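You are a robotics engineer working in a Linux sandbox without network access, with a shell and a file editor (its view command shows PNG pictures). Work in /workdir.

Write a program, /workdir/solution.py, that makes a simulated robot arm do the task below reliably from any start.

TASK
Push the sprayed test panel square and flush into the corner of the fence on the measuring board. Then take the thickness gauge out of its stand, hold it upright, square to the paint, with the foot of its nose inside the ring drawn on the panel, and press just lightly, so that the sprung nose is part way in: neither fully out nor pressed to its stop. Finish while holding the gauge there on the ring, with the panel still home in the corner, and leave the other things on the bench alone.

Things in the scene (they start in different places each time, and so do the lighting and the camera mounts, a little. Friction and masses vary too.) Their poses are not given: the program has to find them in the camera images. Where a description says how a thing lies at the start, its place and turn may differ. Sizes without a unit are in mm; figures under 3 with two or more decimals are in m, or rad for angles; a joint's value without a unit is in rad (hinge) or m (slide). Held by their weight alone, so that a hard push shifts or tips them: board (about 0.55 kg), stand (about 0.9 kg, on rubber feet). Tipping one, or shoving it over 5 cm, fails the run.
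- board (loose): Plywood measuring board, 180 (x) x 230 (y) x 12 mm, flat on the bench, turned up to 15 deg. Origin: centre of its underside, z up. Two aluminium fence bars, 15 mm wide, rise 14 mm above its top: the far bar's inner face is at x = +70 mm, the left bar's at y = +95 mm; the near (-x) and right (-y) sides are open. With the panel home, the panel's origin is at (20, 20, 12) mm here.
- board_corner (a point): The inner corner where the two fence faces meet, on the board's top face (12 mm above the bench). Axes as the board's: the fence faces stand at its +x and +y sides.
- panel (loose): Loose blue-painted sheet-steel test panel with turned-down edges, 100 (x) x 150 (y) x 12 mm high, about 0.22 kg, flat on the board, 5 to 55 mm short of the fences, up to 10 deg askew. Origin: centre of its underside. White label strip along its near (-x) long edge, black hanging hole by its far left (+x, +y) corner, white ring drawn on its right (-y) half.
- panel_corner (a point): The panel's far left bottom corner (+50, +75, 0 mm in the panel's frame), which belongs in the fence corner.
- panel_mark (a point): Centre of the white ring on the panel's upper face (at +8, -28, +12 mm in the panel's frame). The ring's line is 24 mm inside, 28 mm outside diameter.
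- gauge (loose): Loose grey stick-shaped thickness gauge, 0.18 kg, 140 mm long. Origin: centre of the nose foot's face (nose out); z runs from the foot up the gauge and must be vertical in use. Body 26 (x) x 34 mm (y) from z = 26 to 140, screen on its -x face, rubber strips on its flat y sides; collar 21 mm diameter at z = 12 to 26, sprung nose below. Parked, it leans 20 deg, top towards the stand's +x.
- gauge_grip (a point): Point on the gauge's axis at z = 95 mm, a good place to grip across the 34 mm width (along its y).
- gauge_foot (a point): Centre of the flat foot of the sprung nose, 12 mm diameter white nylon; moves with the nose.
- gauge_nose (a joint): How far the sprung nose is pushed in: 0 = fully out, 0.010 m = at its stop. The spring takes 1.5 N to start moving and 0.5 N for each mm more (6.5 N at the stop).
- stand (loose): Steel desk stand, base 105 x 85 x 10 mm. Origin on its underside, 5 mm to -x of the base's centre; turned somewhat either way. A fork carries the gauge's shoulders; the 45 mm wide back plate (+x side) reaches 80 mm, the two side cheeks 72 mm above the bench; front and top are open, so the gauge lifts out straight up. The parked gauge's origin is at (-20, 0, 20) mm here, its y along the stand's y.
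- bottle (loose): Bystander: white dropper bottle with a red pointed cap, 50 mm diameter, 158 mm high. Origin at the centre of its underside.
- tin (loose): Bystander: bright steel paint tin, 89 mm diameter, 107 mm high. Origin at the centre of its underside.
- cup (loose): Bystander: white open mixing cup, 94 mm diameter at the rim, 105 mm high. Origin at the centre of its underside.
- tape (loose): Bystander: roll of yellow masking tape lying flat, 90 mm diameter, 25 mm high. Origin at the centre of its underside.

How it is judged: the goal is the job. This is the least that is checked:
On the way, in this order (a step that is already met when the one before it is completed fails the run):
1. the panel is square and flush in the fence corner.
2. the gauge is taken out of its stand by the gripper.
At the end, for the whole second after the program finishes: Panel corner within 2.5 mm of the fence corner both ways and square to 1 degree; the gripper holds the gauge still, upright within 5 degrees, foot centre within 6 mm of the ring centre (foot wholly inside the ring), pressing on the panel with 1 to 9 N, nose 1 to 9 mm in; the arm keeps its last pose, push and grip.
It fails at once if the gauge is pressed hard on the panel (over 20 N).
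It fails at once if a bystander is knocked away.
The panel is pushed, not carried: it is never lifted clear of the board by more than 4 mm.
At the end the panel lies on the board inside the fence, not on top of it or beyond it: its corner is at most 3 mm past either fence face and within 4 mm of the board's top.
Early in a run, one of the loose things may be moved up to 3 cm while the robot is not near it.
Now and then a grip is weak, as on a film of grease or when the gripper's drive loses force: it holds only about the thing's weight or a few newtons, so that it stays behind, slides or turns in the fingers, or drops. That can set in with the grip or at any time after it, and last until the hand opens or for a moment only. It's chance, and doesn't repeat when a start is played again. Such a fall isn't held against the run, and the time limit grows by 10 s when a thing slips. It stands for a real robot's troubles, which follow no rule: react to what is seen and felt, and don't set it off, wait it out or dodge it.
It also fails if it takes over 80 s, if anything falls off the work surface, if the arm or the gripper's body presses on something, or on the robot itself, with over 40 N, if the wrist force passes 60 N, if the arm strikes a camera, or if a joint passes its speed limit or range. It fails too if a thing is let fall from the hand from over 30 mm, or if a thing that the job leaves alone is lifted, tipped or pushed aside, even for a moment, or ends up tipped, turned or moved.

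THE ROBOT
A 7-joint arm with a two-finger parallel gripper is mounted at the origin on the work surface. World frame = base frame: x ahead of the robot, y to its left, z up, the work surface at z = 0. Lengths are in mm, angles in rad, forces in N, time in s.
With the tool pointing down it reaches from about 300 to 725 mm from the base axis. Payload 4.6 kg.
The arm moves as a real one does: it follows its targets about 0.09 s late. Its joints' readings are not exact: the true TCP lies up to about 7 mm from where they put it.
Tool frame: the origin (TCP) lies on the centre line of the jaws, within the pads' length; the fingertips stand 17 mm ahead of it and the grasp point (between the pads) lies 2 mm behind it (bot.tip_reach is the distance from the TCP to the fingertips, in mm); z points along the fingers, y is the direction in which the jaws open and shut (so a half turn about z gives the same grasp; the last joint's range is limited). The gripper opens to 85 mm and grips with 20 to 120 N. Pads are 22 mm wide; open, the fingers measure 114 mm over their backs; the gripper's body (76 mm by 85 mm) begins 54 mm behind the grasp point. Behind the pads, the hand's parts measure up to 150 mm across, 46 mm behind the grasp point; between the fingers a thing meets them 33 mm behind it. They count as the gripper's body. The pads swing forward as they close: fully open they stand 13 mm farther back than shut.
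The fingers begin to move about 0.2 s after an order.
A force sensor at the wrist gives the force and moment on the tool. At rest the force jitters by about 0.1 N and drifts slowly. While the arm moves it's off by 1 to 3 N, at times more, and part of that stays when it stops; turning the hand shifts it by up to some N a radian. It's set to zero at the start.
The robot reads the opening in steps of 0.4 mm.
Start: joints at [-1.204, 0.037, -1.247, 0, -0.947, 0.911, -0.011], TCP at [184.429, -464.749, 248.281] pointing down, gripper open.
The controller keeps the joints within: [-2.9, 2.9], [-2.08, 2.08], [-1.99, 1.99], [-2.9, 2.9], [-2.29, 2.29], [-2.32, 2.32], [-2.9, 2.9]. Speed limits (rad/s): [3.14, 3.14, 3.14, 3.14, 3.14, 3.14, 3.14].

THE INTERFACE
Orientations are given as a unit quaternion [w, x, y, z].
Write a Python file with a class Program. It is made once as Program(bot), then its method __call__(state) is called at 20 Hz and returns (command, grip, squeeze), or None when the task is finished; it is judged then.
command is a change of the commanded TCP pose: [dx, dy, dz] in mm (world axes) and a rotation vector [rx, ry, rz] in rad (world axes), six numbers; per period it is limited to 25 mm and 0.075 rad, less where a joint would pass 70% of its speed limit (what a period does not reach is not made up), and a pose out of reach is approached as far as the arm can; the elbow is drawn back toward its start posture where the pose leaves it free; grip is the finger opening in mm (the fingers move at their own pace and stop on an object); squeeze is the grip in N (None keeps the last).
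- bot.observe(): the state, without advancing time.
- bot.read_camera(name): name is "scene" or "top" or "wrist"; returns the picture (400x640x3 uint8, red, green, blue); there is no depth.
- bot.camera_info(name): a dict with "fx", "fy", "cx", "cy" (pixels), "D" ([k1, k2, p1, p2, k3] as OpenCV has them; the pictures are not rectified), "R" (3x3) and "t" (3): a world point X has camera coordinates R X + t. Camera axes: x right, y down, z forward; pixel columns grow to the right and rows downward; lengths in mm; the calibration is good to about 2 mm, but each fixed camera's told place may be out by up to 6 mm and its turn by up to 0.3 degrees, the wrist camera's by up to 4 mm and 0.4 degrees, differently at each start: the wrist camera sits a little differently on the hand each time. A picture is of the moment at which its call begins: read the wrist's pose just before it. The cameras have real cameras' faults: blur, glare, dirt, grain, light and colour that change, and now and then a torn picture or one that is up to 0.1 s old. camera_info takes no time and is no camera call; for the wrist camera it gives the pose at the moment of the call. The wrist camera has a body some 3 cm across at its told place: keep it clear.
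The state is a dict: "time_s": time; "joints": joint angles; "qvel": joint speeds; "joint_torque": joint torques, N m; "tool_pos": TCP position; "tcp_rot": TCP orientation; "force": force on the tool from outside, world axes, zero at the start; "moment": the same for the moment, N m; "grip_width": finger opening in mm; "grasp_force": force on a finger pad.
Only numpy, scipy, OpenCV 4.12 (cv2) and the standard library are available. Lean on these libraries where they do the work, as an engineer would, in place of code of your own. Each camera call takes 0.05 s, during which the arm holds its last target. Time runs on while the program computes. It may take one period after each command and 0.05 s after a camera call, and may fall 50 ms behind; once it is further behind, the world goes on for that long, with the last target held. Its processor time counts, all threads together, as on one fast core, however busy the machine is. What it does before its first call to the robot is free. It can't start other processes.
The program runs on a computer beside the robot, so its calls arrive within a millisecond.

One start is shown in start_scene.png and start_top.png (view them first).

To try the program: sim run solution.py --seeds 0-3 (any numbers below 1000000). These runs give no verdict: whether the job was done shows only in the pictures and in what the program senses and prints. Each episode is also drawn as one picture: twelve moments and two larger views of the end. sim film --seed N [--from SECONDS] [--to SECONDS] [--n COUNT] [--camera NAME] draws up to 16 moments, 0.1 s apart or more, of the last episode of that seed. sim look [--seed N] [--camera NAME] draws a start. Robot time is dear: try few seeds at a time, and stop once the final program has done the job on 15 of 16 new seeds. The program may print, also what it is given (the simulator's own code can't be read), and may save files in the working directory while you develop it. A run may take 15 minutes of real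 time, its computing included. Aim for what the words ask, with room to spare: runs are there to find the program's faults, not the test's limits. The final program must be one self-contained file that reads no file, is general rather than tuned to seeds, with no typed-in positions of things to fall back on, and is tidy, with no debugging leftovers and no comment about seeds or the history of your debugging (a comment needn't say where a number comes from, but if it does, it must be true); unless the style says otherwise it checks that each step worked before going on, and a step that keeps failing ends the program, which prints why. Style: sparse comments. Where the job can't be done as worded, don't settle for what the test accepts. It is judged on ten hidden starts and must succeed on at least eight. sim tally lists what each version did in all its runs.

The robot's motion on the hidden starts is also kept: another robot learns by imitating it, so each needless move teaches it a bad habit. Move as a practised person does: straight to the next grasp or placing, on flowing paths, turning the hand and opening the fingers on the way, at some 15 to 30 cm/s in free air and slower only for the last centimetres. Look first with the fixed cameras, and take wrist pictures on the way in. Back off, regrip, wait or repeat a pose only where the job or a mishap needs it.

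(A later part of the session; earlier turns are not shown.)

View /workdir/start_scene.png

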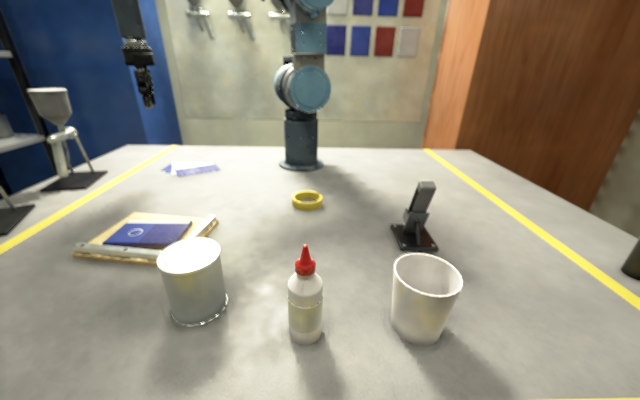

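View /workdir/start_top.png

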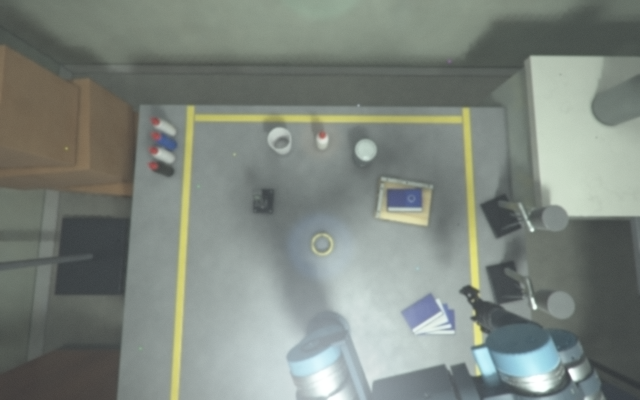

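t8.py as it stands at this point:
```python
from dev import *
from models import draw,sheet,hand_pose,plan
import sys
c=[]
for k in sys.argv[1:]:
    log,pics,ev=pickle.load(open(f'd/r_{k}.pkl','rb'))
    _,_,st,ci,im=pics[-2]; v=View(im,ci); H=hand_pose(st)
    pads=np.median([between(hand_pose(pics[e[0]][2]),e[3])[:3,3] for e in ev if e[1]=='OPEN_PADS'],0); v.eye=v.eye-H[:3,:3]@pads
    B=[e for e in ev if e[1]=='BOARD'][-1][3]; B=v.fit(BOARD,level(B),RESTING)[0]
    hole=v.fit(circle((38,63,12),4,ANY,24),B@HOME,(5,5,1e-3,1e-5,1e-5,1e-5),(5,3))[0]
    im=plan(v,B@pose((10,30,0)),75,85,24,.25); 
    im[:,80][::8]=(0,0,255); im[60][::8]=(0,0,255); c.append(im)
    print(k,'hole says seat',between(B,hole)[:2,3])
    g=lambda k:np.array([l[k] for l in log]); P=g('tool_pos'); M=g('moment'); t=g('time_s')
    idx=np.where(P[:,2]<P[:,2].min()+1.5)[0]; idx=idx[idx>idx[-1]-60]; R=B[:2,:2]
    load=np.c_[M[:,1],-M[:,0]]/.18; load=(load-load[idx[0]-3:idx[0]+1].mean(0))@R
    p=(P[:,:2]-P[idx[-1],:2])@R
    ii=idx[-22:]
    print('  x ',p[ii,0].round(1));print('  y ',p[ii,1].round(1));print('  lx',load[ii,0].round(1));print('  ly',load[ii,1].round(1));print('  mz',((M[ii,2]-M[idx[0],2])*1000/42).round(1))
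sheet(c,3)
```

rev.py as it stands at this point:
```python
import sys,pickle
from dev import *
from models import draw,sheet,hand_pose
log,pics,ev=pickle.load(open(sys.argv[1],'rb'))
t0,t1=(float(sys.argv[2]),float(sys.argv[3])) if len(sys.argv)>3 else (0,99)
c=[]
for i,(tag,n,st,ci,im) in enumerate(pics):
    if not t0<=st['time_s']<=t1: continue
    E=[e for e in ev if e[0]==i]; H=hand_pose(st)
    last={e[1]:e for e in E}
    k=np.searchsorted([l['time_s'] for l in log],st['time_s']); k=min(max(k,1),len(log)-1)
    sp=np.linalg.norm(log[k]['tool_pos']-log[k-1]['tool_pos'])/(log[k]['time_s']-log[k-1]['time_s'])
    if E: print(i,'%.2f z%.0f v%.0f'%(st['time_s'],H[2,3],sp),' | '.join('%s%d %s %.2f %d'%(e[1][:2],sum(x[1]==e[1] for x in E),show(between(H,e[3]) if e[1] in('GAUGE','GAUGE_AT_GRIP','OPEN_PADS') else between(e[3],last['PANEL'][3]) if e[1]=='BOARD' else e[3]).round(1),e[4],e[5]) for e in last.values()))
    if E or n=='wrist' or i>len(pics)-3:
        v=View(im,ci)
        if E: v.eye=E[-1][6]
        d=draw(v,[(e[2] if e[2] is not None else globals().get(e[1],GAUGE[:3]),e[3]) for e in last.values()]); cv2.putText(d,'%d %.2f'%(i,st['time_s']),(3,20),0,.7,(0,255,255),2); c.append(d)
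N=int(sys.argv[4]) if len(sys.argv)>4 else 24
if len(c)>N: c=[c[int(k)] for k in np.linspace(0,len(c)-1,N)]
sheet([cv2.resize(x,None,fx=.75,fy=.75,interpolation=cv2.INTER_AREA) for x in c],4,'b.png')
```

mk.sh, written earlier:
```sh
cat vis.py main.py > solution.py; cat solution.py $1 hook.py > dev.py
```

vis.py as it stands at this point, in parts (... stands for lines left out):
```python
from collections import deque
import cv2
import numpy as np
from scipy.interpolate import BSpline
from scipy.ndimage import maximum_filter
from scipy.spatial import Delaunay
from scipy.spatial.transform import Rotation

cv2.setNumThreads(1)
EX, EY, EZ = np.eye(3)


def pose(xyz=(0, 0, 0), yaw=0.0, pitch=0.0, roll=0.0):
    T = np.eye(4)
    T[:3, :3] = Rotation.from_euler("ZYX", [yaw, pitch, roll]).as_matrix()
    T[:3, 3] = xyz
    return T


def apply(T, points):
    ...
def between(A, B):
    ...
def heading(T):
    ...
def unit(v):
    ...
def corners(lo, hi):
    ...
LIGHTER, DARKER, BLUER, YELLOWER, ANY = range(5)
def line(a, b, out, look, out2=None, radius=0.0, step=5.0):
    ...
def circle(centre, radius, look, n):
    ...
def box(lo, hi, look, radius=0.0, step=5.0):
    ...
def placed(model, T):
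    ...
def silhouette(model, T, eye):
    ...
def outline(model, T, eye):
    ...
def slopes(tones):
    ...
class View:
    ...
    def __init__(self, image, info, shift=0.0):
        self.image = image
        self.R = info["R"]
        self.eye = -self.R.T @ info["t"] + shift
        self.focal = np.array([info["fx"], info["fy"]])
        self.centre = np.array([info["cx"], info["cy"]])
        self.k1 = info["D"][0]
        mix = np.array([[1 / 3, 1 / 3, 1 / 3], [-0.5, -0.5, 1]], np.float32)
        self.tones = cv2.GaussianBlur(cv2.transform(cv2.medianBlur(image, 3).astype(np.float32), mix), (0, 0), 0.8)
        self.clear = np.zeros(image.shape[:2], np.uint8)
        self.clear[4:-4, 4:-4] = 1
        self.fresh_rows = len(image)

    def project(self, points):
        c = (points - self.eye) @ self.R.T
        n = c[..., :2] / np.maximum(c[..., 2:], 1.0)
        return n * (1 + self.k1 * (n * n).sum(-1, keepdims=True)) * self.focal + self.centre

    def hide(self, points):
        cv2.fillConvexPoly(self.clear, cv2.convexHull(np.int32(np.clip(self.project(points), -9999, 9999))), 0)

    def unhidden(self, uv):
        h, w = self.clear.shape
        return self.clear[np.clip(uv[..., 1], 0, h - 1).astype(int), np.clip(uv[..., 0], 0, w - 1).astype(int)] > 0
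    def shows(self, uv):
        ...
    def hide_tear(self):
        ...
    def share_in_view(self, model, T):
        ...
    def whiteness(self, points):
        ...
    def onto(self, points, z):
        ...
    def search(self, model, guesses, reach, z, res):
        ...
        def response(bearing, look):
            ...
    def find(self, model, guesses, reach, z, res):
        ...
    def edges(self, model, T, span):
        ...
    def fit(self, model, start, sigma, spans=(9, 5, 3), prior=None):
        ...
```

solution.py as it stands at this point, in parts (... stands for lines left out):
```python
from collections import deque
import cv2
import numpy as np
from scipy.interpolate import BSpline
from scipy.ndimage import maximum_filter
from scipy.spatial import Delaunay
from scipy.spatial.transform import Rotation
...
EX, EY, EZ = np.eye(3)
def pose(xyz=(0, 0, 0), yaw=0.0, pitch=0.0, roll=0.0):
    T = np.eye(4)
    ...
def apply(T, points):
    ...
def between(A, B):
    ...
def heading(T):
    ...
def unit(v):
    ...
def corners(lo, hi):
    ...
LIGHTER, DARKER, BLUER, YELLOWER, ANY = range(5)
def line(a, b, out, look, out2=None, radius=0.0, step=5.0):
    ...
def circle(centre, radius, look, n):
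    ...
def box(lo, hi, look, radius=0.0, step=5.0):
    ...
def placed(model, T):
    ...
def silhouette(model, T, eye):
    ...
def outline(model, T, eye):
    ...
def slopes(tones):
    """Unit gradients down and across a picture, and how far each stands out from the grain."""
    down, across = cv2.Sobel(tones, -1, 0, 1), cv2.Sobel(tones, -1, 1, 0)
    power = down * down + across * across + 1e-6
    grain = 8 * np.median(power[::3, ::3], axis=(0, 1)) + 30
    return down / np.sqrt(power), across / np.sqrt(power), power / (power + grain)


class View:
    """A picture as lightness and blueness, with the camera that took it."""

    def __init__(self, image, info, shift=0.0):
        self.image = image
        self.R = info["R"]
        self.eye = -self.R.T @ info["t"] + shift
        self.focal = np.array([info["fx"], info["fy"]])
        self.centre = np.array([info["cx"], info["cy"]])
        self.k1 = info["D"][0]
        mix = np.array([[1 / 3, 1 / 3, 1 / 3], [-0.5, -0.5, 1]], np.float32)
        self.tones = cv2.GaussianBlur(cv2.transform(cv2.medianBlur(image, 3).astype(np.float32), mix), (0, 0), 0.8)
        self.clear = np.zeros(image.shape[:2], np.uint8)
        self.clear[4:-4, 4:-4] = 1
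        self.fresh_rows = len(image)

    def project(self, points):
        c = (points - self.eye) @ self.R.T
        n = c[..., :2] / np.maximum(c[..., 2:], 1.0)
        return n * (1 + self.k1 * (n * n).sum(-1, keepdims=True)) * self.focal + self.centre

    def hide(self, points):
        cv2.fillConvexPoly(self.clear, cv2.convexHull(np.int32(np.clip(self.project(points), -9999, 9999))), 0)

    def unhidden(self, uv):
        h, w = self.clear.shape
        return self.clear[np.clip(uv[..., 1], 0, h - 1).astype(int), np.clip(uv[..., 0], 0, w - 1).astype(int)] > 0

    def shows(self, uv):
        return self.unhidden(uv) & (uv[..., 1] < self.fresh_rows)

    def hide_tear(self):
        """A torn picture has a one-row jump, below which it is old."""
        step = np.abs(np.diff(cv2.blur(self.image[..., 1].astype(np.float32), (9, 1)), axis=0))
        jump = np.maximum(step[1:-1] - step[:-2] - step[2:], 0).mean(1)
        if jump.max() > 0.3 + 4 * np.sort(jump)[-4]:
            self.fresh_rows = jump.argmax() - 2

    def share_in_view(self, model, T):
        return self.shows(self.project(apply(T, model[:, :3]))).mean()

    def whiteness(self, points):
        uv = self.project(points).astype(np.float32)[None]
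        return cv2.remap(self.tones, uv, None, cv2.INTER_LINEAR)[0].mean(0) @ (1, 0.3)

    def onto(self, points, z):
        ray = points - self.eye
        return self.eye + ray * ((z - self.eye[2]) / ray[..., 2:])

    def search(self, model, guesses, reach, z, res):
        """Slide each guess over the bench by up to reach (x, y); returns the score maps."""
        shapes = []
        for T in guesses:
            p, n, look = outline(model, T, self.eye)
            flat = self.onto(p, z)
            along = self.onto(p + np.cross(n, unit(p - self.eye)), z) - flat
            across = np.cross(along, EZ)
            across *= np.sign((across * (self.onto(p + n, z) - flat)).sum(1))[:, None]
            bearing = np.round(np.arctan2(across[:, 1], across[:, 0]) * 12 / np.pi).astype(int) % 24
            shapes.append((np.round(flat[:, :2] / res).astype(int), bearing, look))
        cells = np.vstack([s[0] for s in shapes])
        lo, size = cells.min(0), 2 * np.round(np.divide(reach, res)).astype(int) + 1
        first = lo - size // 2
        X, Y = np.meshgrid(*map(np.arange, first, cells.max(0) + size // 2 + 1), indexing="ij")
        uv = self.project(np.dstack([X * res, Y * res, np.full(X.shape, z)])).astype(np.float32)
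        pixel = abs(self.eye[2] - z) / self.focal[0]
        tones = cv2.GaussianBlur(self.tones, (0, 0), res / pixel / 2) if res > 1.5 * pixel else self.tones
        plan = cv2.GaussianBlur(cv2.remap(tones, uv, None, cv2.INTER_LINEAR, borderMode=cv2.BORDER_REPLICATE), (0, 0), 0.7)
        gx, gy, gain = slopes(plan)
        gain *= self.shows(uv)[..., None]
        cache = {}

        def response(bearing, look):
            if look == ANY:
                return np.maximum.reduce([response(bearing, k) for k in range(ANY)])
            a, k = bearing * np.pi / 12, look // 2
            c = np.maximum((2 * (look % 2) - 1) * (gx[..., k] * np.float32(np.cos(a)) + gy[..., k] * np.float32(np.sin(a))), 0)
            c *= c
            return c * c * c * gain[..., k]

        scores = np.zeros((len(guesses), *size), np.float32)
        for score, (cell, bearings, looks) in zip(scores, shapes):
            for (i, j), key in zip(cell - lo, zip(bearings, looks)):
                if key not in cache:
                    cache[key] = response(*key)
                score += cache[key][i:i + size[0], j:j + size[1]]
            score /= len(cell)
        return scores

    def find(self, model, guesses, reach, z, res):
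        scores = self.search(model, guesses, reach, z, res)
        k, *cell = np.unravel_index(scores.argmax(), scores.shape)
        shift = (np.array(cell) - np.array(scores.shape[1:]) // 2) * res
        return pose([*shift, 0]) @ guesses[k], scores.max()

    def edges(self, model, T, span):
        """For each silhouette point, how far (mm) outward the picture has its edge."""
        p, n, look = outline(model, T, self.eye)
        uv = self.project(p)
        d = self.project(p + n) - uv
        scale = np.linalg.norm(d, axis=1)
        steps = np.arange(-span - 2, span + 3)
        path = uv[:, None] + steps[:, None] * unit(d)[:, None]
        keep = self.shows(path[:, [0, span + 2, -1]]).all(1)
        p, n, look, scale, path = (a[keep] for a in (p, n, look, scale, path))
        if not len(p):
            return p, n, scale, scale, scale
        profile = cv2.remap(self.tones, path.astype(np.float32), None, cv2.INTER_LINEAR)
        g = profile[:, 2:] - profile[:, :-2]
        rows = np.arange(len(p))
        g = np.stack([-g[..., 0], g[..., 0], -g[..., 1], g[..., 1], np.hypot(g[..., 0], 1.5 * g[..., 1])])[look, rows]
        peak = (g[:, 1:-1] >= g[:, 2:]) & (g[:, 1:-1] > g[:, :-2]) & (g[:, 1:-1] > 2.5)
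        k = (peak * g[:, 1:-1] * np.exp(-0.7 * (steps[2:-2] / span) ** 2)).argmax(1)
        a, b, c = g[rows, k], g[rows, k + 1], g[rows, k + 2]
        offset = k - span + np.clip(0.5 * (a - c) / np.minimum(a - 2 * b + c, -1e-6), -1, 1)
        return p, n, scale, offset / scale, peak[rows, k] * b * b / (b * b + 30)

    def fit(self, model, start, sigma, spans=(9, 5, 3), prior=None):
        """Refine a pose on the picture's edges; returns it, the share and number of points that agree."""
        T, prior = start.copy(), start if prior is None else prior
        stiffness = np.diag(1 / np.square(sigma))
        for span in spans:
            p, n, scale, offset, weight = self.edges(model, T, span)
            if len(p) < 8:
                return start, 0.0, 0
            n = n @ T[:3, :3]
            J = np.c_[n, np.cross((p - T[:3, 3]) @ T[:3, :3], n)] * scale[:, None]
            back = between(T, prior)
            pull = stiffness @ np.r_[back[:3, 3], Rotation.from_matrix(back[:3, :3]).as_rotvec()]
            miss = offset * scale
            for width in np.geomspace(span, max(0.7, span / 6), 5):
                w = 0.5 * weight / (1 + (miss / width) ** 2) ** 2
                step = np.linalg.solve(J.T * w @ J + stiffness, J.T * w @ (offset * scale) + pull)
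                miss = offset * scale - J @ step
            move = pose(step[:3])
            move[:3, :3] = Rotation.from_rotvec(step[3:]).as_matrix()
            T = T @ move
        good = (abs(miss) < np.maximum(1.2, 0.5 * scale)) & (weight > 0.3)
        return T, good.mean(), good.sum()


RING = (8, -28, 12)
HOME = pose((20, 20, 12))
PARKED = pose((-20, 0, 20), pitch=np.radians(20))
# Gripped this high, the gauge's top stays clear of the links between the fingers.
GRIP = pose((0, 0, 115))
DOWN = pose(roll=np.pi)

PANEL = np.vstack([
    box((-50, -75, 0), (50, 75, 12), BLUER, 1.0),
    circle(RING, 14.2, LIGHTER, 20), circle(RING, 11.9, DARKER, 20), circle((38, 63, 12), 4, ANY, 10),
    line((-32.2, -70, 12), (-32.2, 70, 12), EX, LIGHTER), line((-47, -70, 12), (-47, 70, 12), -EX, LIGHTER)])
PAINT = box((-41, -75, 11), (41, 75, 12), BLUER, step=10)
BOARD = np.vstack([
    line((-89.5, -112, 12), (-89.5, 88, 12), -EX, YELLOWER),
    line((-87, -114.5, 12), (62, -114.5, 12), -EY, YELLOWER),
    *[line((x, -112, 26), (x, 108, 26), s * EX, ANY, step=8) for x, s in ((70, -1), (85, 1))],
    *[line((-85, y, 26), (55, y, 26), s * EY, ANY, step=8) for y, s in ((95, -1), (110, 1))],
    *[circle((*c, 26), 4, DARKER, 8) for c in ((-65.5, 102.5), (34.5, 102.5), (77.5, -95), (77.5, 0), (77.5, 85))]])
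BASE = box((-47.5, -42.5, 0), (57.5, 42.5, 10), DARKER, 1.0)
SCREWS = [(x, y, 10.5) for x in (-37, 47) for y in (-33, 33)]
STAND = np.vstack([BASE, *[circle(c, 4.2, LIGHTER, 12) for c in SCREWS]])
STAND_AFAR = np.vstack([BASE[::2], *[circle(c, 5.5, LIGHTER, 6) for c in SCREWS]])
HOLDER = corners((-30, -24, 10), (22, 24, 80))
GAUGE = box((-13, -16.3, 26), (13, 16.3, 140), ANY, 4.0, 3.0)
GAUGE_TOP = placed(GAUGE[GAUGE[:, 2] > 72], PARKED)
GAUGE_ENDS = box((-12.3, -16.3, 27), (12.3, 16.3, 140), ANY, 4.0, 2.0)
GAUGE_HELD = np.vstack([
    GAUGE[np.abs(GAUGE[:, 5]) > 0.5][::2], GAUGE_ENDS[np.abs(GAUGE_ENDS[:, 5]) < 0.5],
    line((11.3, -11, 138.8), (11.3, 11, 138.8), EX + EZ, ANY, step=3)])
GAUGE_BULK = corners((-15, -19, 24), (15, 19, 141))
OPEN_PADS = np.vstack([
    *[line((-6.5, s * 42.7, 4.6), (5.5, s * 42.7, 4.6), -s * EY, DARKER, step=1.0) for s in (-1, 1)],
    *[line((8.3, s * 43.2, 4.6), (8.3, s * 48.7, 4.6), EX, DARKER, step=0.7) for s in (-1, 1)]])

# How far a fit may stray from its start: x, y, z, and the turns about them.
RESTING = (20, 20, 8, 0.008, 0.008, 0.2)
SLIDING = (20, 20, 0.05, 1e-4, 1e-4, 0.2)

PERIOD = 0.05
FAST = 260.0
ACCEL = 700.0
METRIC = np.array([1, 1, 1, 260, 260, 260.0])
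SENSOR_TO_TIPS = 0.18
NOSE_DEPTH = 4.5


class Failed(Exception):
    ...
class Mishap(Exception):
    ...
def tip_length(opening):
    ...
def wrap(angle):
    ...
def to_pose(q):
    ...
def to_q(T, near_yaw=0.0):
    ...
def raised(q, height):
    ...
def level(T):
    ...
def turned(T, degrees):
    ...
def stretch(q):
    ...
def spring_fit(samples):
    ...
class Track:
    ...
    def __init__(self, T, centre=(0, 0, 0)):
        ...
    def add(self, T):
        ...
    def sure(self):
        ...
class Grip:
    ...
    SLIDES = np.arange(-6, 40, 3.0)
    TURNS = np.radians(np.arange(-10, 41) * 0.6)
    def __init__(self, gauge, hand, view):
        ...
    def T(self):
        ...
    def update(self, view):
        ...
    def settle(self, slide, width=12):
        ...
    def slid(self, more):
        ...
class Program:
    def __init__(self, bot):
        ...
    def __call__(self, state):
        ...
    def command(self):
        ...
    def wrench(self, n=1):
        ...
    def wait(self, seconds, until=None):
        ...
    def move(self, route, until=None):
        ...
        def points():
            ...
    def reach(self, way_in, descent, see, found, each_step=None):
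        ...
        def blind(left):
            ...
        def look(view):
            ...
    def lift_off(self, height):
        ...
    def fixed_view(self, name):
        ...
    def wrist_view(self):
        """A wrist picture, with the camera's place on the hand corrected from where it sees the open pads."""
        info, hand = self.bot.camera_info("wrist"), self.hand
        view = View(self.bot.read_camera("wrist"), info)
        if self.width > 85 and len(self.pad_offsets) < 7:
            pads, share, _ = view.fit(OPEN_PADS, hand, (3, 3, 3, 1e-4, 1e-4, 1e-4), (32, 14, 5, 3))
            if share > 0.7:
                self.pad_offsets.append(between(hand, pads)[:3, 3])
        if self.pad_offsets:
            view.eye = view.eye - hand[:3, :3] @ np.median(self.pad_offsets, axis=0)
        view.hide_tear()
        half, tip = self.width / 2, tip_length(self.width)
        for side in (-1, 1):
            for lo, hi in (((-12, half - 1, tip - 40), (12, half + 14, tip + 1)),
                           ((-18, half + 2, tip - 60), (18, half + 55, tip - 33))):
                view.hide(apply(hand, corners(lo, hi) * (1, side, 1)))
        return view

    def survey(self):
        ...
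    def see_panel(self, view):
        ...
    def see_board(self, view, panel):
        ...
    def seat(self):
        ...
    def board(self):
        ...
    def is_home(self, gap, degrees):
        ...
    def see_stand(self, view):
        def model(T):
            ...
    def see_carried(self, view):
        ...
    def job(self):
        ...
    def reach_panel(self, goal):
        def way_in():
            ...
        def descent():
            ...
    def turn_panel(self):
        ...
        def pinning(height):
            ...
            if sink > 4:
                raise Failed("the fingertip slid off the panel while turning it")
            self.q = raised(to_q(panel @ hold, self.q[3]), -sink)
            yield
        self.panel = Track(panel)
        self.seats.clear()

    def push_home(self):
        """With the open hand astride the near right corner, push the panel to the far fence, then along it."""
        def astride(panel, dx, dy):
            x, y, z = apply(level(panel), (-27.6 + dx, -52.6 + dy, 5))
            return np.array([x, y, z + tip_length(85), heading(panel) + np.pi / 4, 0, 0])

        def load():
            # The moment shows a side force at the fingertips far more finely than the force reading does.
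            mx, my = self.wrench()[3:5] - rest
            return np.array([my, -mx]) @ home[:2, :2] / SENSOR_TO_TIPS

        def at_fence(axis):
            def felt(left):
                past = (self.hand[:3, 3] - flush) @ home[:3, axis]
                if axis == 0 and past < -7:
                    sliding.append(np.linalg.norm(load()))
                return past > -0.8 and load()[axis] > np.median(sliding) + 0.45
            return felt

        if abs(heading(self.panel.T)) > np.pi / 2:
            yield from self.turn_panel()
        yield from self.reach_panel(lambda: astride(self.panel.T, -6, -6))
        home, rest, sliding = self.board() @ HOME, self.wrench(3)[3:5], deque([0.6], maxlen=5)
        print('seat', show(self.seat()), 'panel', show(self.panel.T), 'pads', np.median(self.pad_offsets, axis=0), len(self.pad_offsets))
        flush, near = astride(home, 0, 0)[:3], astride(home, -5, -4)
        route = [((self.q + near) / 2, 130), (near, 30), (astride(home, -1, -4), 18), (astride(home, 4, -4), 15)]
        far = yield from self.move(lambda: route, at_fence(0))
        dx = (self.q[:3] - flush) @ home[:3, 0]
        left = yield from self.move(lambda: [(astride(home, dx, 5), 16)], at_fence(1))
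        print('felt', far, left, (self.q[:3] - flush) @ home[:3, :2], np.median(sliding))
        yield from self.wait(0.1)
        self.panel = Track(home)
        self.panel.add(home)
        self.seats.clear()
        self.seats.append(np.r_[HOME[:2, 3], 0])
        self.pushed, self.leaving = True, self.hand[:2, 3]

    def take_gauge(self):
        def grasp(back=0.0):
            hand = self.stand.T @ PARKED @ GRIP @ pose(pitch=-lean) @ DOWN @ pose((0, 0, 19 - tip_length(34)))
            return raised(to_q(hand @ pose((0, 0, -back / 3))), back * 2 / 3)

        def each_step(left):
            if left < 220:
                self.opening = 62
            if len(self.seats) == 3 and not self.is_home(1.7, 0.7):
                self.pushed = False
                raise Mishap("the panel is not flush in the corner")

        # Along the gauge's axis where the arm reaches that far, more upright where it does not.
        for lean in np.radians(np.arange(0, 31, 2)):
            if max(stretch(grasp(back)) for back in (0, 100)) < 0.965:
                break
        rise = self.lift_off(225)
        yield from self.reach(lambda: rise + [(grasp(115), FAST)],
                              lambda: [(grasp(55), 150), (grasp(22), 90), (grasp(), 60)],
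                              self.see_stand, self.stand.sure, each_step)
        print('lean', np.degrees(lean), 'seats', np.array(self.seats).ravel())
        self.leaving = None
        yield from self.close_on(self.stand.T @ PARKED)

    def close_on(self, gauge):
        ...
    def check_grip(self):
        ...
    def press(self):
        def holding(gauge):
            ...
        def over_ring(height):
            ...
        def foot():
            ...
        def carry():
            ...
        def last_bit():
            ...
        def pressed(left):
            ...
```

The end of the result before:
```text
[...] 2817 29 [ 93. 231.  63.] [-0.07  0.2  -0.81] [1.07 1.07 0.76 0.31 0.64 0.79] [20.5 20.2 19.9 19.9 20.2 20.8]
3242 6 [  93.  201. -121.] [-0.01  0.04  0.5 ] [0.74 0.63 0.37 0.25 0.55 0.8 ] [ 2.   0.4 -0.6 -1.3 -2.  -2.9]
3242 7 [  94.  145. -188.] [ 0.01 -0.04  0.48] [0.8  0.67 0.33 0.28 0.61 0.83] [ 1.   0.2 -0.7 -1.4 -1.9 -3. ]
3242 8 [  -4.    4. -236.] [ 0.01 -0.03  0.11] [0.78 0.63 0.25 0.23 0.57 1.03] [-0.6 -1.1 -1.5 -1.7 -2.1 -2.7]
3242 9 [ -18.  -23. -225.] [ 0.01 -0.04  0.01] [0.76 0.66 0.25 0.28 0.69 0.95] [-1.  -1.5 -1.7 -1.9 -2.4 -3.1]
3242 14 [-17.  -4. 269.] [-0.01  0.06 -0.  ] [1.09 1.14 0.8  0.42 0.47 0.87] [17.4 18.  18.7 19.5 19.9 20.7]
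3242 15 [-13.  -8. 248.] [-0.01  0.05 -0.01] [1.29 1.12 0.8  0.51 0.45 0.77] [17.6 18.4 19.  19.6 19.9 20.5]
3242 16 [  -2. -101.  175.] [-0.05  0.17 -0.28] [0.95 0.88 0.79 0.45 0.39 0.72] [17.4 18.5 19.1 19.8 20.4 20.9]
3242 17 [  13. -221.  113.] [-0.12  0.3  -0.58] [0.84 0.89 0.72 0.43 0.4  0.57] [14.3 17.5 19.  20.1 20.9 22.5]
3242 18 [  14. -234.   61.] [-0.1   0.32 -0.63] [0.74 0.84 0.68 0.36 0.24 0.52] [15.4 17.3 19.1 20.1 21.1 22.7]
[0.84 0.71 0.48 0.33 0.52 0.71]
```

```bash
cd /workdir; python3 - <<'E'
s=open('vis.py').read()
s=s.replace('''        c = (points - self.eye) @ self.R.T
''','''        c = (points - self.eye) @ self.R.T
        if self.sweep is not None:
            row = self.focal[1] * c[..., 1:2] / np.maximum(c[..., 2:], 1.0)
            c = c + (apply(self.sweep, c) - c) * np.clip(row, -250, 250) * ROW_TIME / PERIOD
''')
s=s.replace('''        self.fresh_rows = len(image)
''','''        self.fresh_rows = len(image)
        self.sweep = None
''')
s=s.replace('''    def hide(self''','''    def allow_for_motion(self, before, after):
        """The rows are exposed in turn; before and after are the camera's data one period apart."""
        self.sweep = np.eye(4)
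        self.sweep[:3, :3] = after["R"] @ before["R"].T
        self.sweep[:3, 3] = after["t"] - self.sweep[:3, :3] @ before["t"]

    def hide(self''')
s=s.replace("EX, EY, EZ = np.eye(3)\n","EX, EY, EZ = np.eye(3)\nPERIOD = 0.05\nROW_TIME = 0.016 / 400\n")
open('vis.py','w').write(s)
s=open('main.py').read()
s=s.replace("PERIOD = 0.05\n","").replace("(38, 63, 12)","(38, 62, 12)")
s=s.replace('''                view.hide(apply(hand, corners(lo, hi) * (1, side, 1)))
''','''                view.hide(apply(hand, corners(lo, hi) * (1, side, 1)))
        view.allow_for_motion(info, self.bot.camera_info("wrist"))
''')
a=s.index('    def push_home(');b=s.index('    def take_gauge(')
s=s[:a]+'''    def push_home(self):
        """Push with the open hand astride the near right corner, one finger near the middle of each edge."""
        def astride(panel, dx, dy):
            x, y, z = apply(level(panel), (-33.8 + dx, -47.0 + dy, 5))
            return np.array([x, y, z + tip_length(85), heading(panel) + np.radians(36), 0, 0])

        def past():
            return (self.hand[:3, 3] - astride(home, 0, 0)[:3]) @ home[:3, :2]

        def at_fence(axis):
            def felt(left):
                # The moment shows a side force at the fingertips far more finely than the force reading does.
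                mx, my = self.wrench()[3:5] - rest
                load = np.array([my, -mx]) @ home[:2, :2] / SENSOR_TO_TIPS
                if past()[0] < -7:
                    sliding.append(np.linalg.norm(load))
                return past()[axis] > -0.8 and load[axis] > np.median(sliding) + 0.45
            return felt

        if abs(heading(self.panel.T)) > np.pi / 2:
            yield from self.turn_panel()
        yield from self.reach_panel(lambda: astride(self.panel.T, -6, -6))
        home, rest, sliding = self.board() @ HOME, self.wrench(3)[3:5], deque([0.6], maxlen=5)
        print('seat', show(self.seat()), 'panel', show(self.panel.T), 'pads', np.median(self.pad_offsets, axis=0), len(self.pad_offsets))
        # The panel sticks to a fence it is pressed on, so each stroke eases off the fence before.
        near = astride(home, -5, -3.5)
        route = [((self.q + near) / 2, 130), (near, 32), (astride(home, -1, -3.5), 18), (astride(home, 4, -3.5), 15)]
        f1 = yield from self.move(lambda: route, at_fence(0))
        dx = past()[0] - 0.3
        self.q = astride(home, dx, -3.5)
        f2 = yield from self.move(lambda: [(astride(home, dx, 5), 15)], at_fence(1))
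        dy = past()[1]
        self.q = astride(home, dx, dy)
        f3 = yield from self.move(lambda: [(astride(home, dx + 3.5, dy), 12)], at_fence(0))
        print('felt', f1, f2, f3, dx, dy, past(), np.median(sliding))
        self.panel = Track(home)
        self.panel.add(home)
        self.seats.clear()
        self.seats.append(np.r_[HOME[:2, 3], 0])
        self.pushed, self.leaving = True, self.hand[:2, 3]

'''+s[b:]
open('main.py','w').write(s)
E
sed -i 's/38,63,12/38,62,12/; s/idx\[-22:\]/idx[-26:]/' t8.py; sh mk.sh; sim run dev.py --seeds 0,30,49,12,13,14; python3 t8.py 3242 4694 6001
```

```text
seed 0: ran (8.54 s, 0.14 s of it while the program computed)
  peaks (forces smoothed over 0.04 s; joint_speed as a share of its limit): {'wrist_N': 3.21, 'joint_speed': 0.19}
  printed:
    seat [ 1.07 -1.58 12.    6.93  0.    0.  ] panel [552.41 157.53  13.64  -6.73  -0.05   0.34] pads [-2.25  1.77 -0.69] 7
    felt True True True -0.5193159473764266 0.07480067749330732 [1.07 0.29] 0.9993417078091612
    7.1 s: the panel is not flush in the corner
    Giving up: stop
    /workdir/d/r_3242.pkl
seed 30: ran (8.88 s, 0.13 s of it while the program computed)
  peaks (forces smoothed over 0.04 s; joint_speed as a share of its limit): {'wrist_N': 3.39, 'joint_speed': 0.17}
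  printed:
    seat [ -6.99 -17.87  12.     7.64   0.     0.  ] panel [611.53 126.01  13.6   10.66  -0.49   0.16] pads [-2.22  0.61  2.12] 7
    felt True True True -1.0337015806909 0.9633064072522501 [0.01 1.37] 0.7165661692396291
    7.4 s: the panel is not flush in the corner
    Giving up: stop
    /workdir/d/r_4694.pkl
seed 49: ran (16.85 s, 0.15 s of it while the program computed)
  peaks (forces smoothed over 0.04 s; joint_speed as a share of its limit): {'wrist_N': 3.99, 'joint_speed': 0.44}
  printed:
    seat [-20.28 -16.63  12.     4.63   0.     0.  ] panel [476.03 276.79  13.24   8.43  -0.22   0.33] pads [ 1.87  1.92 -0.11] 7
    felt True True True -0.3248760942202127 -0.7972629230421472 [ 0.29 -0.45] 1.095234052697964
    lean 8.0 seats [20.03 19.25  0.   19.96 19.85  0.   20.15 20.1   0.  ]
    seats [19.83 19.16  0.   19.8  19.11  0.   19.8  19.11  0.  ] grip (2, np.int64(9)) (2, 10) False
    press -3.25 3.634797119937848 [ 0.65  0.13 -7.4 ]
    /workdir/d/r_6001.pkl
seed 12: ran (7.97 s, 0.23 s of it while the program computed)
  peaks (forces smoothed over 0.04 s; joint_speed as a share of its limit): {'wrist_N': 3.0, 'joint_speed': 0.19}
  printed:
    seat [ -1.11 -24.43  12.    -7.65   0.     0.  ] panel [ 531.45 -315.66   13.47  -16.87   -0.24   -0.13] pads [ 1.46  0.22 -2.05] 7
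    felt True True True -0.23873449338386243 1.6849785219237958 [0.71 2.11] 0.3309541366610473
    6.5 s: the panel is not flush in the corner
    Giving up: stop
    /workdir/d/r_2878.pkl
seed 13: ran (15.44 s, 0.19 s of it while the program computed)
  peaks (forces smoothed over 0.04 s; joint_speed as a share of its limit): {'wrist_N': 3.99, 'joint_speed': 0.42}
  printed:
    seat [  1.32 -16.49  12.    -8.25   0.     0.  ] panel [ 558.19 -135.9    13.52  -15.02   -0.53    0.17] pads [ 0.18  2.6  -1.58] 7
    felt True True True -0.29650814654102486 1.7884326693474222 [0.58 2.26] 0.3777730968656121
    lean 0.0 seats [19.5  19.9  -0.   19.49 19.76  0.   19.54 19.67  0.  ]
    seats [18.57 20.7  -0.01 18.45 20.66 -0.   18.47 20.65 -0.  ] grip (2, np.int64(9)) (2, 10) False
    press -1.5 3.772701877790321 [ 2.63 -1.05 -5.92]
    /workdir/d/r_4761.pkl
seed 14: ran (17.12 s, 0.07 s of it while the program computed)
  peaks (forces smoothed over 0.04 s; joint_speed as a share of its limit): {'wrist_N': 4.25, 'joint_speed': 0.39}
  printed:
    seat [-7.28 -3.87 12.    2.77  0.    0.  ] panel [ 510.23 -277.17   13.58   13.18   -0.41   -0.01] pads [-1.72  1.5  -0.06] 7
    felt True True True -0.7867382663906446 -0.06454584620434747 [0.04 0.38] 1.1466136902361557
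    lean 20.0 seats [19.71 19.3  -0.   19.77 19.42 -0.   19.9  19.53 -0.  ]
    seats [19.9  19.49 -0.   19.92 19.47 -0.   19.93 19.47 -0.  ] grip (2, np.int64(9)) (2, 10) True
    press -1.75 3.5454549411815623 [ 0.53 -0.22 -6.18]
    /workdir/d/r_1972.pkl
seed 0 drawn, picture: /workdir/pics/film_39_0.png
seed 12 drawn, picture: /workdir/pics/film_39_12.png
seed 13 drawn, picture: /workdir/pics/film_39_13.png
seed 14 drawn, picture: /workdir/pics/film_39_14.png
seed 30 drawn, picture: /workdir/pics/film_39_30.png
seed 49 drawn, picture: /workdir/pics/film_39_49.png
6 run
3242 hole says seat [20. 20.]
  x  [-15.  -13.3 -11.7 -10.3  -9.1  -8.1  -7.   -6.   -4.9  -3.9  -3.   -2.2  -1.4  -1.4  -1.6  -1.9  -2.2  -2.3  -2.4  -2.4  -2.2  -1.9  -1.4  -0.9  -0.3   0. ]
  y  [-21.9 -18.2 -14.8 -11.8  -9.4  -7.4  -5.9  -4.8  -4.1  -3.6  -3.4  -3.4  -3.4  -3.2  -2.7  -2.2  -1.6  -0.8  -0.1   0.6   0.5   0.3   0.2   0.1   0.1   0. ]
  lx [ 0.6  0.6  0.7  0.6  0.7  0.7  0.6  0.8  0.7  0.7  1.7  1.7  1.1  0.7  0.  -0.  -0.1 -0.1 -0.   0.1  0.7  0.9  1.3  2.   1.8  1.4]
  ly [ 0.7  0.7  0.6  0.7  0.6  0.5  0.4  0.2  0.2  0.2 -0.6 -0.3  0.   0.4  0.4  0.5  0.6  0.8  2.3  1.4  0.9  0.6  1.1  0.6  0.  -0.5]
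  mz [ 0.4  0.   0.2  0.2  0.3  0.1  0.3  0.3  0.3  0.2  1.   0.7  0.3 -0.3 -0.6 -0.7 -0.9 -1.1 -2.3 -1.6 -1.6 -1.5 -1.1  0.4  0.8  0.5]
4694 hole says seat [20. 20.]
  x  [-14.1 -12.4 -10.9  -9.5  -8.3  -7.2  -6.2  -5.3  -4.2  -3.1  -2.   -1.2  -0.3  -0.4  -0.5  -0.6  -0.8  -1.   -1.2  -1.4  -1.5  -1.3  -0.8  -0.5  -0.2   0. ]
  y  [-24.5 -20.7 -17.3 -14.3 -11.8  -9.6  -7.9  -6.5  -5.4  -5.   -4.8  -4.7  -4.6  -4.4  -3.8  -3.1  -2.3  -1.6  -0.8  -0.1   0.6   0.5   0.4   0.3   0.2   0. ]
  lx [ 0.3  0.4  0.4  0.4  0.4  0.3  0.4  0.5  0.5  0.5  1.5  1.4  0.9  0.2  0.1  0.1  0.  -0.   0.1  0.2 -0.   0.6  0.9  1.2  1.2  0.4]
  ly [ 0.6  0.6  0.6  0.5  0.5  0.5  0.4  0.3  0.3  0.2 -0.3  0.1  0.1  0.6  0.5  0.5  0.5  0.6  1.1  1.5  1.3  1.2  1.1  1.1  0.9  0.3]
  mz [ 0.1  0.3 -0.1 -0.1 -0.2  0.3  0.   0.2 -0.2  0.   0.8  0.2  0.1 -0.1 -0.6 -0.5 -0.5 -0.8 -1.3 -1.5 -1.5 -1.4 -1.4 -0.9 -0.6 -0.4]
6001 hole says seat [19.76 19.03]
  x  [-28.  -24.4 -21.1 -18.  -15.3 -12.9 -10.8  -9.1  -7.5  -6.1  -4.8  -3.7  -2.7  -1.7  -0.9  -0.2  -0.2  -0.4  -0.7  -1.   -1.1  -1.1  -1.   -0.6  -0.1   0. ]
  y  [-29.1 -24.9 -21.  -17.4 -14.2 -11.4  -9.1  -7.2  -5.6  -4.4  -3.5  -3.   -2.6  -2.5  -2.6  -2.7  -2.5  -2.   -1.4  -0.8  -0.1   0.5   0.4   0.2   0.1   0. ]
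  lx [ 0.8  0.8  0.9  0.9  0.8  0.8  0.8  0.8  0.8  0.7  0.9  0.9  0.9  1.3  1.9  1.6  1.1  0.5 -0.5 -0.3 -0.2  0.   0.7  1.5  1.8  1.7]
  ly [ 0.8  0.9  0.9  0.9  0.8  0.7  0.7  0.7  0.6  0.6  0.5  0.5  0.4  0.6  1.   1.2  1.2  0.8  1.3  1.8  2.   1.7  0.8  0.  -0.1 -0.6]
  mz [ 0.6  0.8  0.6  0.7  0.8  0.8  0.1  0.4  0.5  0.5  0.9  0.9  1.   1.3  2.1  2.3  1.4  1.  -0.1 -0.3 -1.2 -1.2 -1.   0.1  0.8  1.2]
```

```bash
cd /workdir; for k in 3242 4694 2878; do python3 rev.py d/r_$k.pkl 5 30 4; cp b.png c$k.png; done; python3 rev.py d/r_4761.pkl 5 30 1 | grep BO; python3 t8.py 2878 4761 1972 6001 3242 4694 | head -18; python3 -c "
import cv2,numpy as np;cv2.imwrite('b.png',np.vstack([cv2.imread('c%d.png'%k) for k in (3242,4694,2878)]))"
```

View /workdir/a.png

```text
13 6.79 z95 v204 PA1 [577.5 174.7  13.6 -12.6   0.    0.5] 0.92 146
14 6.94 z127 v209 PA1 [577.6 175.   13.4 -12.5   0.    0.3] 0.90 143 | BO2 [19.1 19.4 11.2  0.7 -0.4  0. ] 0.95 71 | ot2 [577.9 175.1  14.2 -12.5   0.5   0.2] 0.90 130
15 7.09 z164 v211 PA1 [577.9 175.3  13.4 -12.5   0.    0.2] 0.89 143 | BO2 [18.9 19.2 10.4  0.9 -0.2 -0.2] 0.88 110 | ot2 [578.2 175.6  15.  -12.5   0.3   0.4] 0.90 130
13 7.13 z95 v204 PA1 [636.9 166.4  13.1   3.8  -0.3   0.2] 0.98 155
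14 7.28 z127 v207 PA1 [637.2 166.7  12.7   3.8  -0.2   0.2] 0.97 155 | BO2 [18.7 19.2 10.8  0.6 -0.2  0.2] 0.96 75 | ot2 [637.4 167.   14.    3.8   0.   -0. ] 0.92 133
15 7.43 z164 v209 PA1 [637.6 167.1  12.5   3.8  -0.2   0.1] 0.96 154 | BO2 [18.6 19.2 10.2  0.7 -0.1 -0. ] 0.94 118 | ot2 [637.8 167.5  14.3   3.8  -0.    0.2] 0.94 136
13 6.08 z95 v204 PA1 [ 560.8 -274.2   13.2   -8.    -0.3    0.2] 1.00 157
14 6.22 z127 v207 PA1 [ 560.9 -274.3   12.7   -8.    -0.2    0.1] 1.00 157 | BO2 [18.5 19.4 10.8  0.9 -0.3  0.3] 0.96 72 | ot2 [ 561.1 -274.    13.8   -8.1    0.1   -0.2] 0.92 133
15 6.38 z162 v191 PA1 [ 561.1 -274.3   13.    -8.1    0.     0. ] 1.00 93
16 6.53 z186 v135 PA1 [ 561.2 -274.6   12.    -8.    -0.1    0.1] 0.99 159 | BO2 [18.4 19.1 10.2  0.8 -0.3  0.2] 0.96 123 | ot2 [ 561.4 -274.3   13.8   -8.     0.2   -0. ] 0.98 141
14 6.38 z127 v209 PA1 [ 582.8 -101.    11.9   -6.4   -0.2   -0.1] 1.00 158 | BO2 [19.3 19.3 10.5  0.1 -0.2  0.3] 0.86 62 | ot2 [ 583.  -100.5   13.4   -6.6    0.1   -0.4] 0.89 128
15 6.53 z163 v201 PA1 [ 583.5 -101.1   25.    -6.4   -0.1   -0. ] 0.99 157 | BO2 [19.2 19.4 10.2  0.2 -0.2  0.1] 0.88 97 | ot2 [ 583.8 -100.7   26.8   -6.6    0.1   -0.1] 0.88 126
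16 6.68 z189 v152 PA1 [ 583.6 -101.3   11.2   -6.4   -0.1    0. ] 0.99 159 | BO2 [19.2 19.2  9.6  0.2 -0.3  0.2] 0.86 110 | ot2 [ 584.  -100.9   13.5   -6.5    0.3   -0.1] 1.00 144
17 6.83 z207 v219 PA1 [ 583.9 -101.5   10.4   -6.4   -0.1    0. ] 0.93 154 | BO2 [19.2 18.8  9.   0.1 -0.4  0.2] 0.84 111 | ot2 [ 584.4 -100.6   13.4   -6.4    0.4   -0.2] 0.98 141
46 11.83 z225 v241 PA1 [583.8 -99.8  12.3  -6.2  -0.2  -0. ] 0.92 162 | BO2 [19.7 19.3 11.8  0.2  0.   0.1] 1.00 71 | ot2 [583.9 -99.8  12.5  -6.2  -0.2  -0.1] 0.89 113
47 11.98 z220 v228 PA1 [ 583.4 -100.    11.7   -6.4   -0.2   -0.1] 0.85 140 | BO2 [19.2 19.7  9.7 -0.   0.6  0.5] 0.96 134 | ot2 [584.3 -99.7  14.1  -6.3  -0.7  -0.6] 0.88 97
48 12.13 z214 v151 PA1 [ 583.3 -100.2   12.3   -6.7   -0.    -0.1] 0.81 120 | BO2 [19.1 19.9  9.8 -0.2  0.5  0.2] 0.96 132 | ot2 [ 584.1 -100.1   14.5   -6.6   -0.5   -0.3] 0.95 88
49 12.28 z206 v61 PA1 [ 583.2 -100.1   12.7   -6.9   -0.1   -0. ] 0.67 91 | BO2 [19.1 20.2 10.4 -0.4  0.6  0.2] 0.95 127 | ot2 [ 584.  -100.2   14.3   -6.7   -0.6   -0.2] 0.97 77
52 12.73 z156 v53 PA1 [582.1 -99.2  16.   -6.7   0.    0. ] 0.74 62 | BO2 [18.7 21.  13.2 -0.2  0.4 -0.1] 0.96 118 | ot2 [583.  -99.7  14.8  -6.5  -0.3   0.1] 0.91 30
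53 13.58 z133 v11 PA1 [581.6 -99.   16.1  -6.6  -0.    0. ] 0.79 55 | BO2 [18.5 21.  13.5 -0.1  0.4 -0.1] 0.93 111 | ot2 [581.6 -99.3  14.6  -6.8  -0.4   0.1] 0.73 16
54 13.73 z133 v1 PA1 [581.6 -99.   16.3  -6.5   0.    0. ] 0.84 59 | BO2 [18.5 21.  13.6 -0.1  0.4 -0.1] 0.97 116 | ot2 [581.6 -99.3  14.8  -6.6  -0.4   0.1] 0.64 14
55 13.88 z133 v1 PA1 [581.6 -99.   16.3  -6.5   0.    0. ] 0.83 58 | BO2 [18.5 21.  13.6 -0.   0.4 -0.1] 0.97 116 | ot2 [581.6 -99.4  14.8  -6.6  -0.4   0.1] 0.64 14
2878 hole says seat [20. 20.]
  x  [-14.1 -12.2 -10.6  -9.1  -7.8  -6.6  -5.5  -4.4  -3.3  -2.4  -1.4  -0.6  -0.7  -0.8  -0.9  -1.1  -1.2  -1.3  -1.3  -1.4  -1.4  -1.3  -0.9  -0.7  -0.3   0. ]
  y  [-16.3 -13.7 -11.5  -9.6  -8.1  -6.9  -6.   -5.5  -5.4  -5.4  -5.4  -5.5  -5.2  -4.8  -4.1  -3.3  -2.4  -1.6  -0.9  -0.1   0.5   0.5   0.4   0.3   0.1   0. ]
  lx [0.2 0.2 0.2 0.2 0.3 0.2 0.3 0.4 1.1 1.7 1.5 0.9 0.2 0.1 0.  0.  0.  0.  0.  0.1 0.1 0.3 0.6 0.9 0.8 0.7]
  ly [ 0.2  0.2  0.2  0.1  0.4  0.2  0.1  0.1 -0.2 -0.1 -0.1 -0.1  0.2  0.2  0.3  0.3  0.4  0.4  0.5  1.6  1.   0.8  0.2 -0.  -0.1 -0.2]
  mz [-0.6 -0.5 -0.4  0.2 -0.4  0.2  0.2  0.3  0.7  0.2  0.7  0.7  0.1 -0.2 -0.5 -0.6 -0.5 -0.5 -0.7 -1.4 -1.1 -1.1 -0.8 -0.1  0.4  0.3]
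4761 hole says seat [19.63 20.09]
  x  [-14.3 -12.3 -10.5  -9.   -7.7  -6.5  -5.3  -4.1  -3.   -2.1  -1.2  -0.4  -0.4  -0.5  -0.6  -0.8  -0.9  -1.   -1.1  -1.2  -1.1  -1.1  -0.9  -0.6  -0.2   0. ]
  y  [-15.6 -13.1 -11.   -9.3  -8.   -6.9  -6.1  -5.7  -5.6  -5.6  -5.6  -5.6  -5.4  -4.8  -4.1  -3.3  -2.5  -1.7  -0.9  -0.2   0.4   0.4   0.3   0.3   0.2   0. ]
  lx [ 0.2  0.2  0.2  0.2  0.2  0.3  0.4  0.5  0.9  1.9  1.6  1.   0.2  0.1  0.1 -0.  -0.   0.   0.  -0.1 -0.2 -0.1  0.5  1.   1.2  0.9]
  ly [ 0.3  0.3  0.3  0.3  0.3  0.3  0.2  0.2 -0.1 -0.3 -0.1  0.1  0.5  0.4  0.5  0.5  0.5  0.6  0.6  2.3  1.2  1.3  1.   0.8  1.  -0.1]
  mz [-0.1 -0.3  0.  -0.1 -0.1 -0.3  0.2  0.5  0.9  0.7  0.9  0.6 -0.1  0.  -0.2 -0.4 -0.3 -0.6 -0.6 -1.6 -1.  -0.8 -0.9 -0.5  0.   0.3]
1972 hole says seat [19.96 19.1 ]
  x  [-27.9 -24.5 -20.6 -16.9 -13.6 -11.   -8.8  -7.1  -5.6  -4.4  -3.4  -2.4  -1.3  -0.5  -0.6  -0.9  -1.   -1.1  -1.2  -1.3  -1.3  -1.2  -1.   -0.8  -0.3   0. ]
  y  [-28.3 -24.7 -20.7 -16.7 -13.1 -10.   -7.5  -5.6  -4.5  -3.8  -3.4  -3.4  -3.5  -3.6  -3.4  -3.1  -2.5  -1.8  -1.   -0.1   0.6   0.5   0.3   0.3   0.2   0. ]
  lx [ 0.2  1.3  1.1  0.8  0.7  0.8  0.8  1.   1.2  1.2  1.4  1.4  2.2  1.6  0.8  0.3 -0.3  0.  -0.1 -0.1  0.1  0.6  0.8  2.   2.1  0.9]
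  ly [ 0.2  0.7  0.7  0.9  0.8  0.8  0.8  0.8  0.6  0.7  0.5  0.1  0.7  1.1  0.9  0.4  1.1  1.4  1.5  1.6  1.3  0.7  0.1 -0.4 -0.2  0.5]
  mz [ 0.1  1.6  1.6  0.8  0.6  0.8  0.5  0.7  1.3  1.3  1.6  1.6  2.7  2.6  1.3  0.5 -0.3 -0.6 -0.9 -1.1 -0.8 -0.8 -0.1  1.2  1.8  1.7]
```

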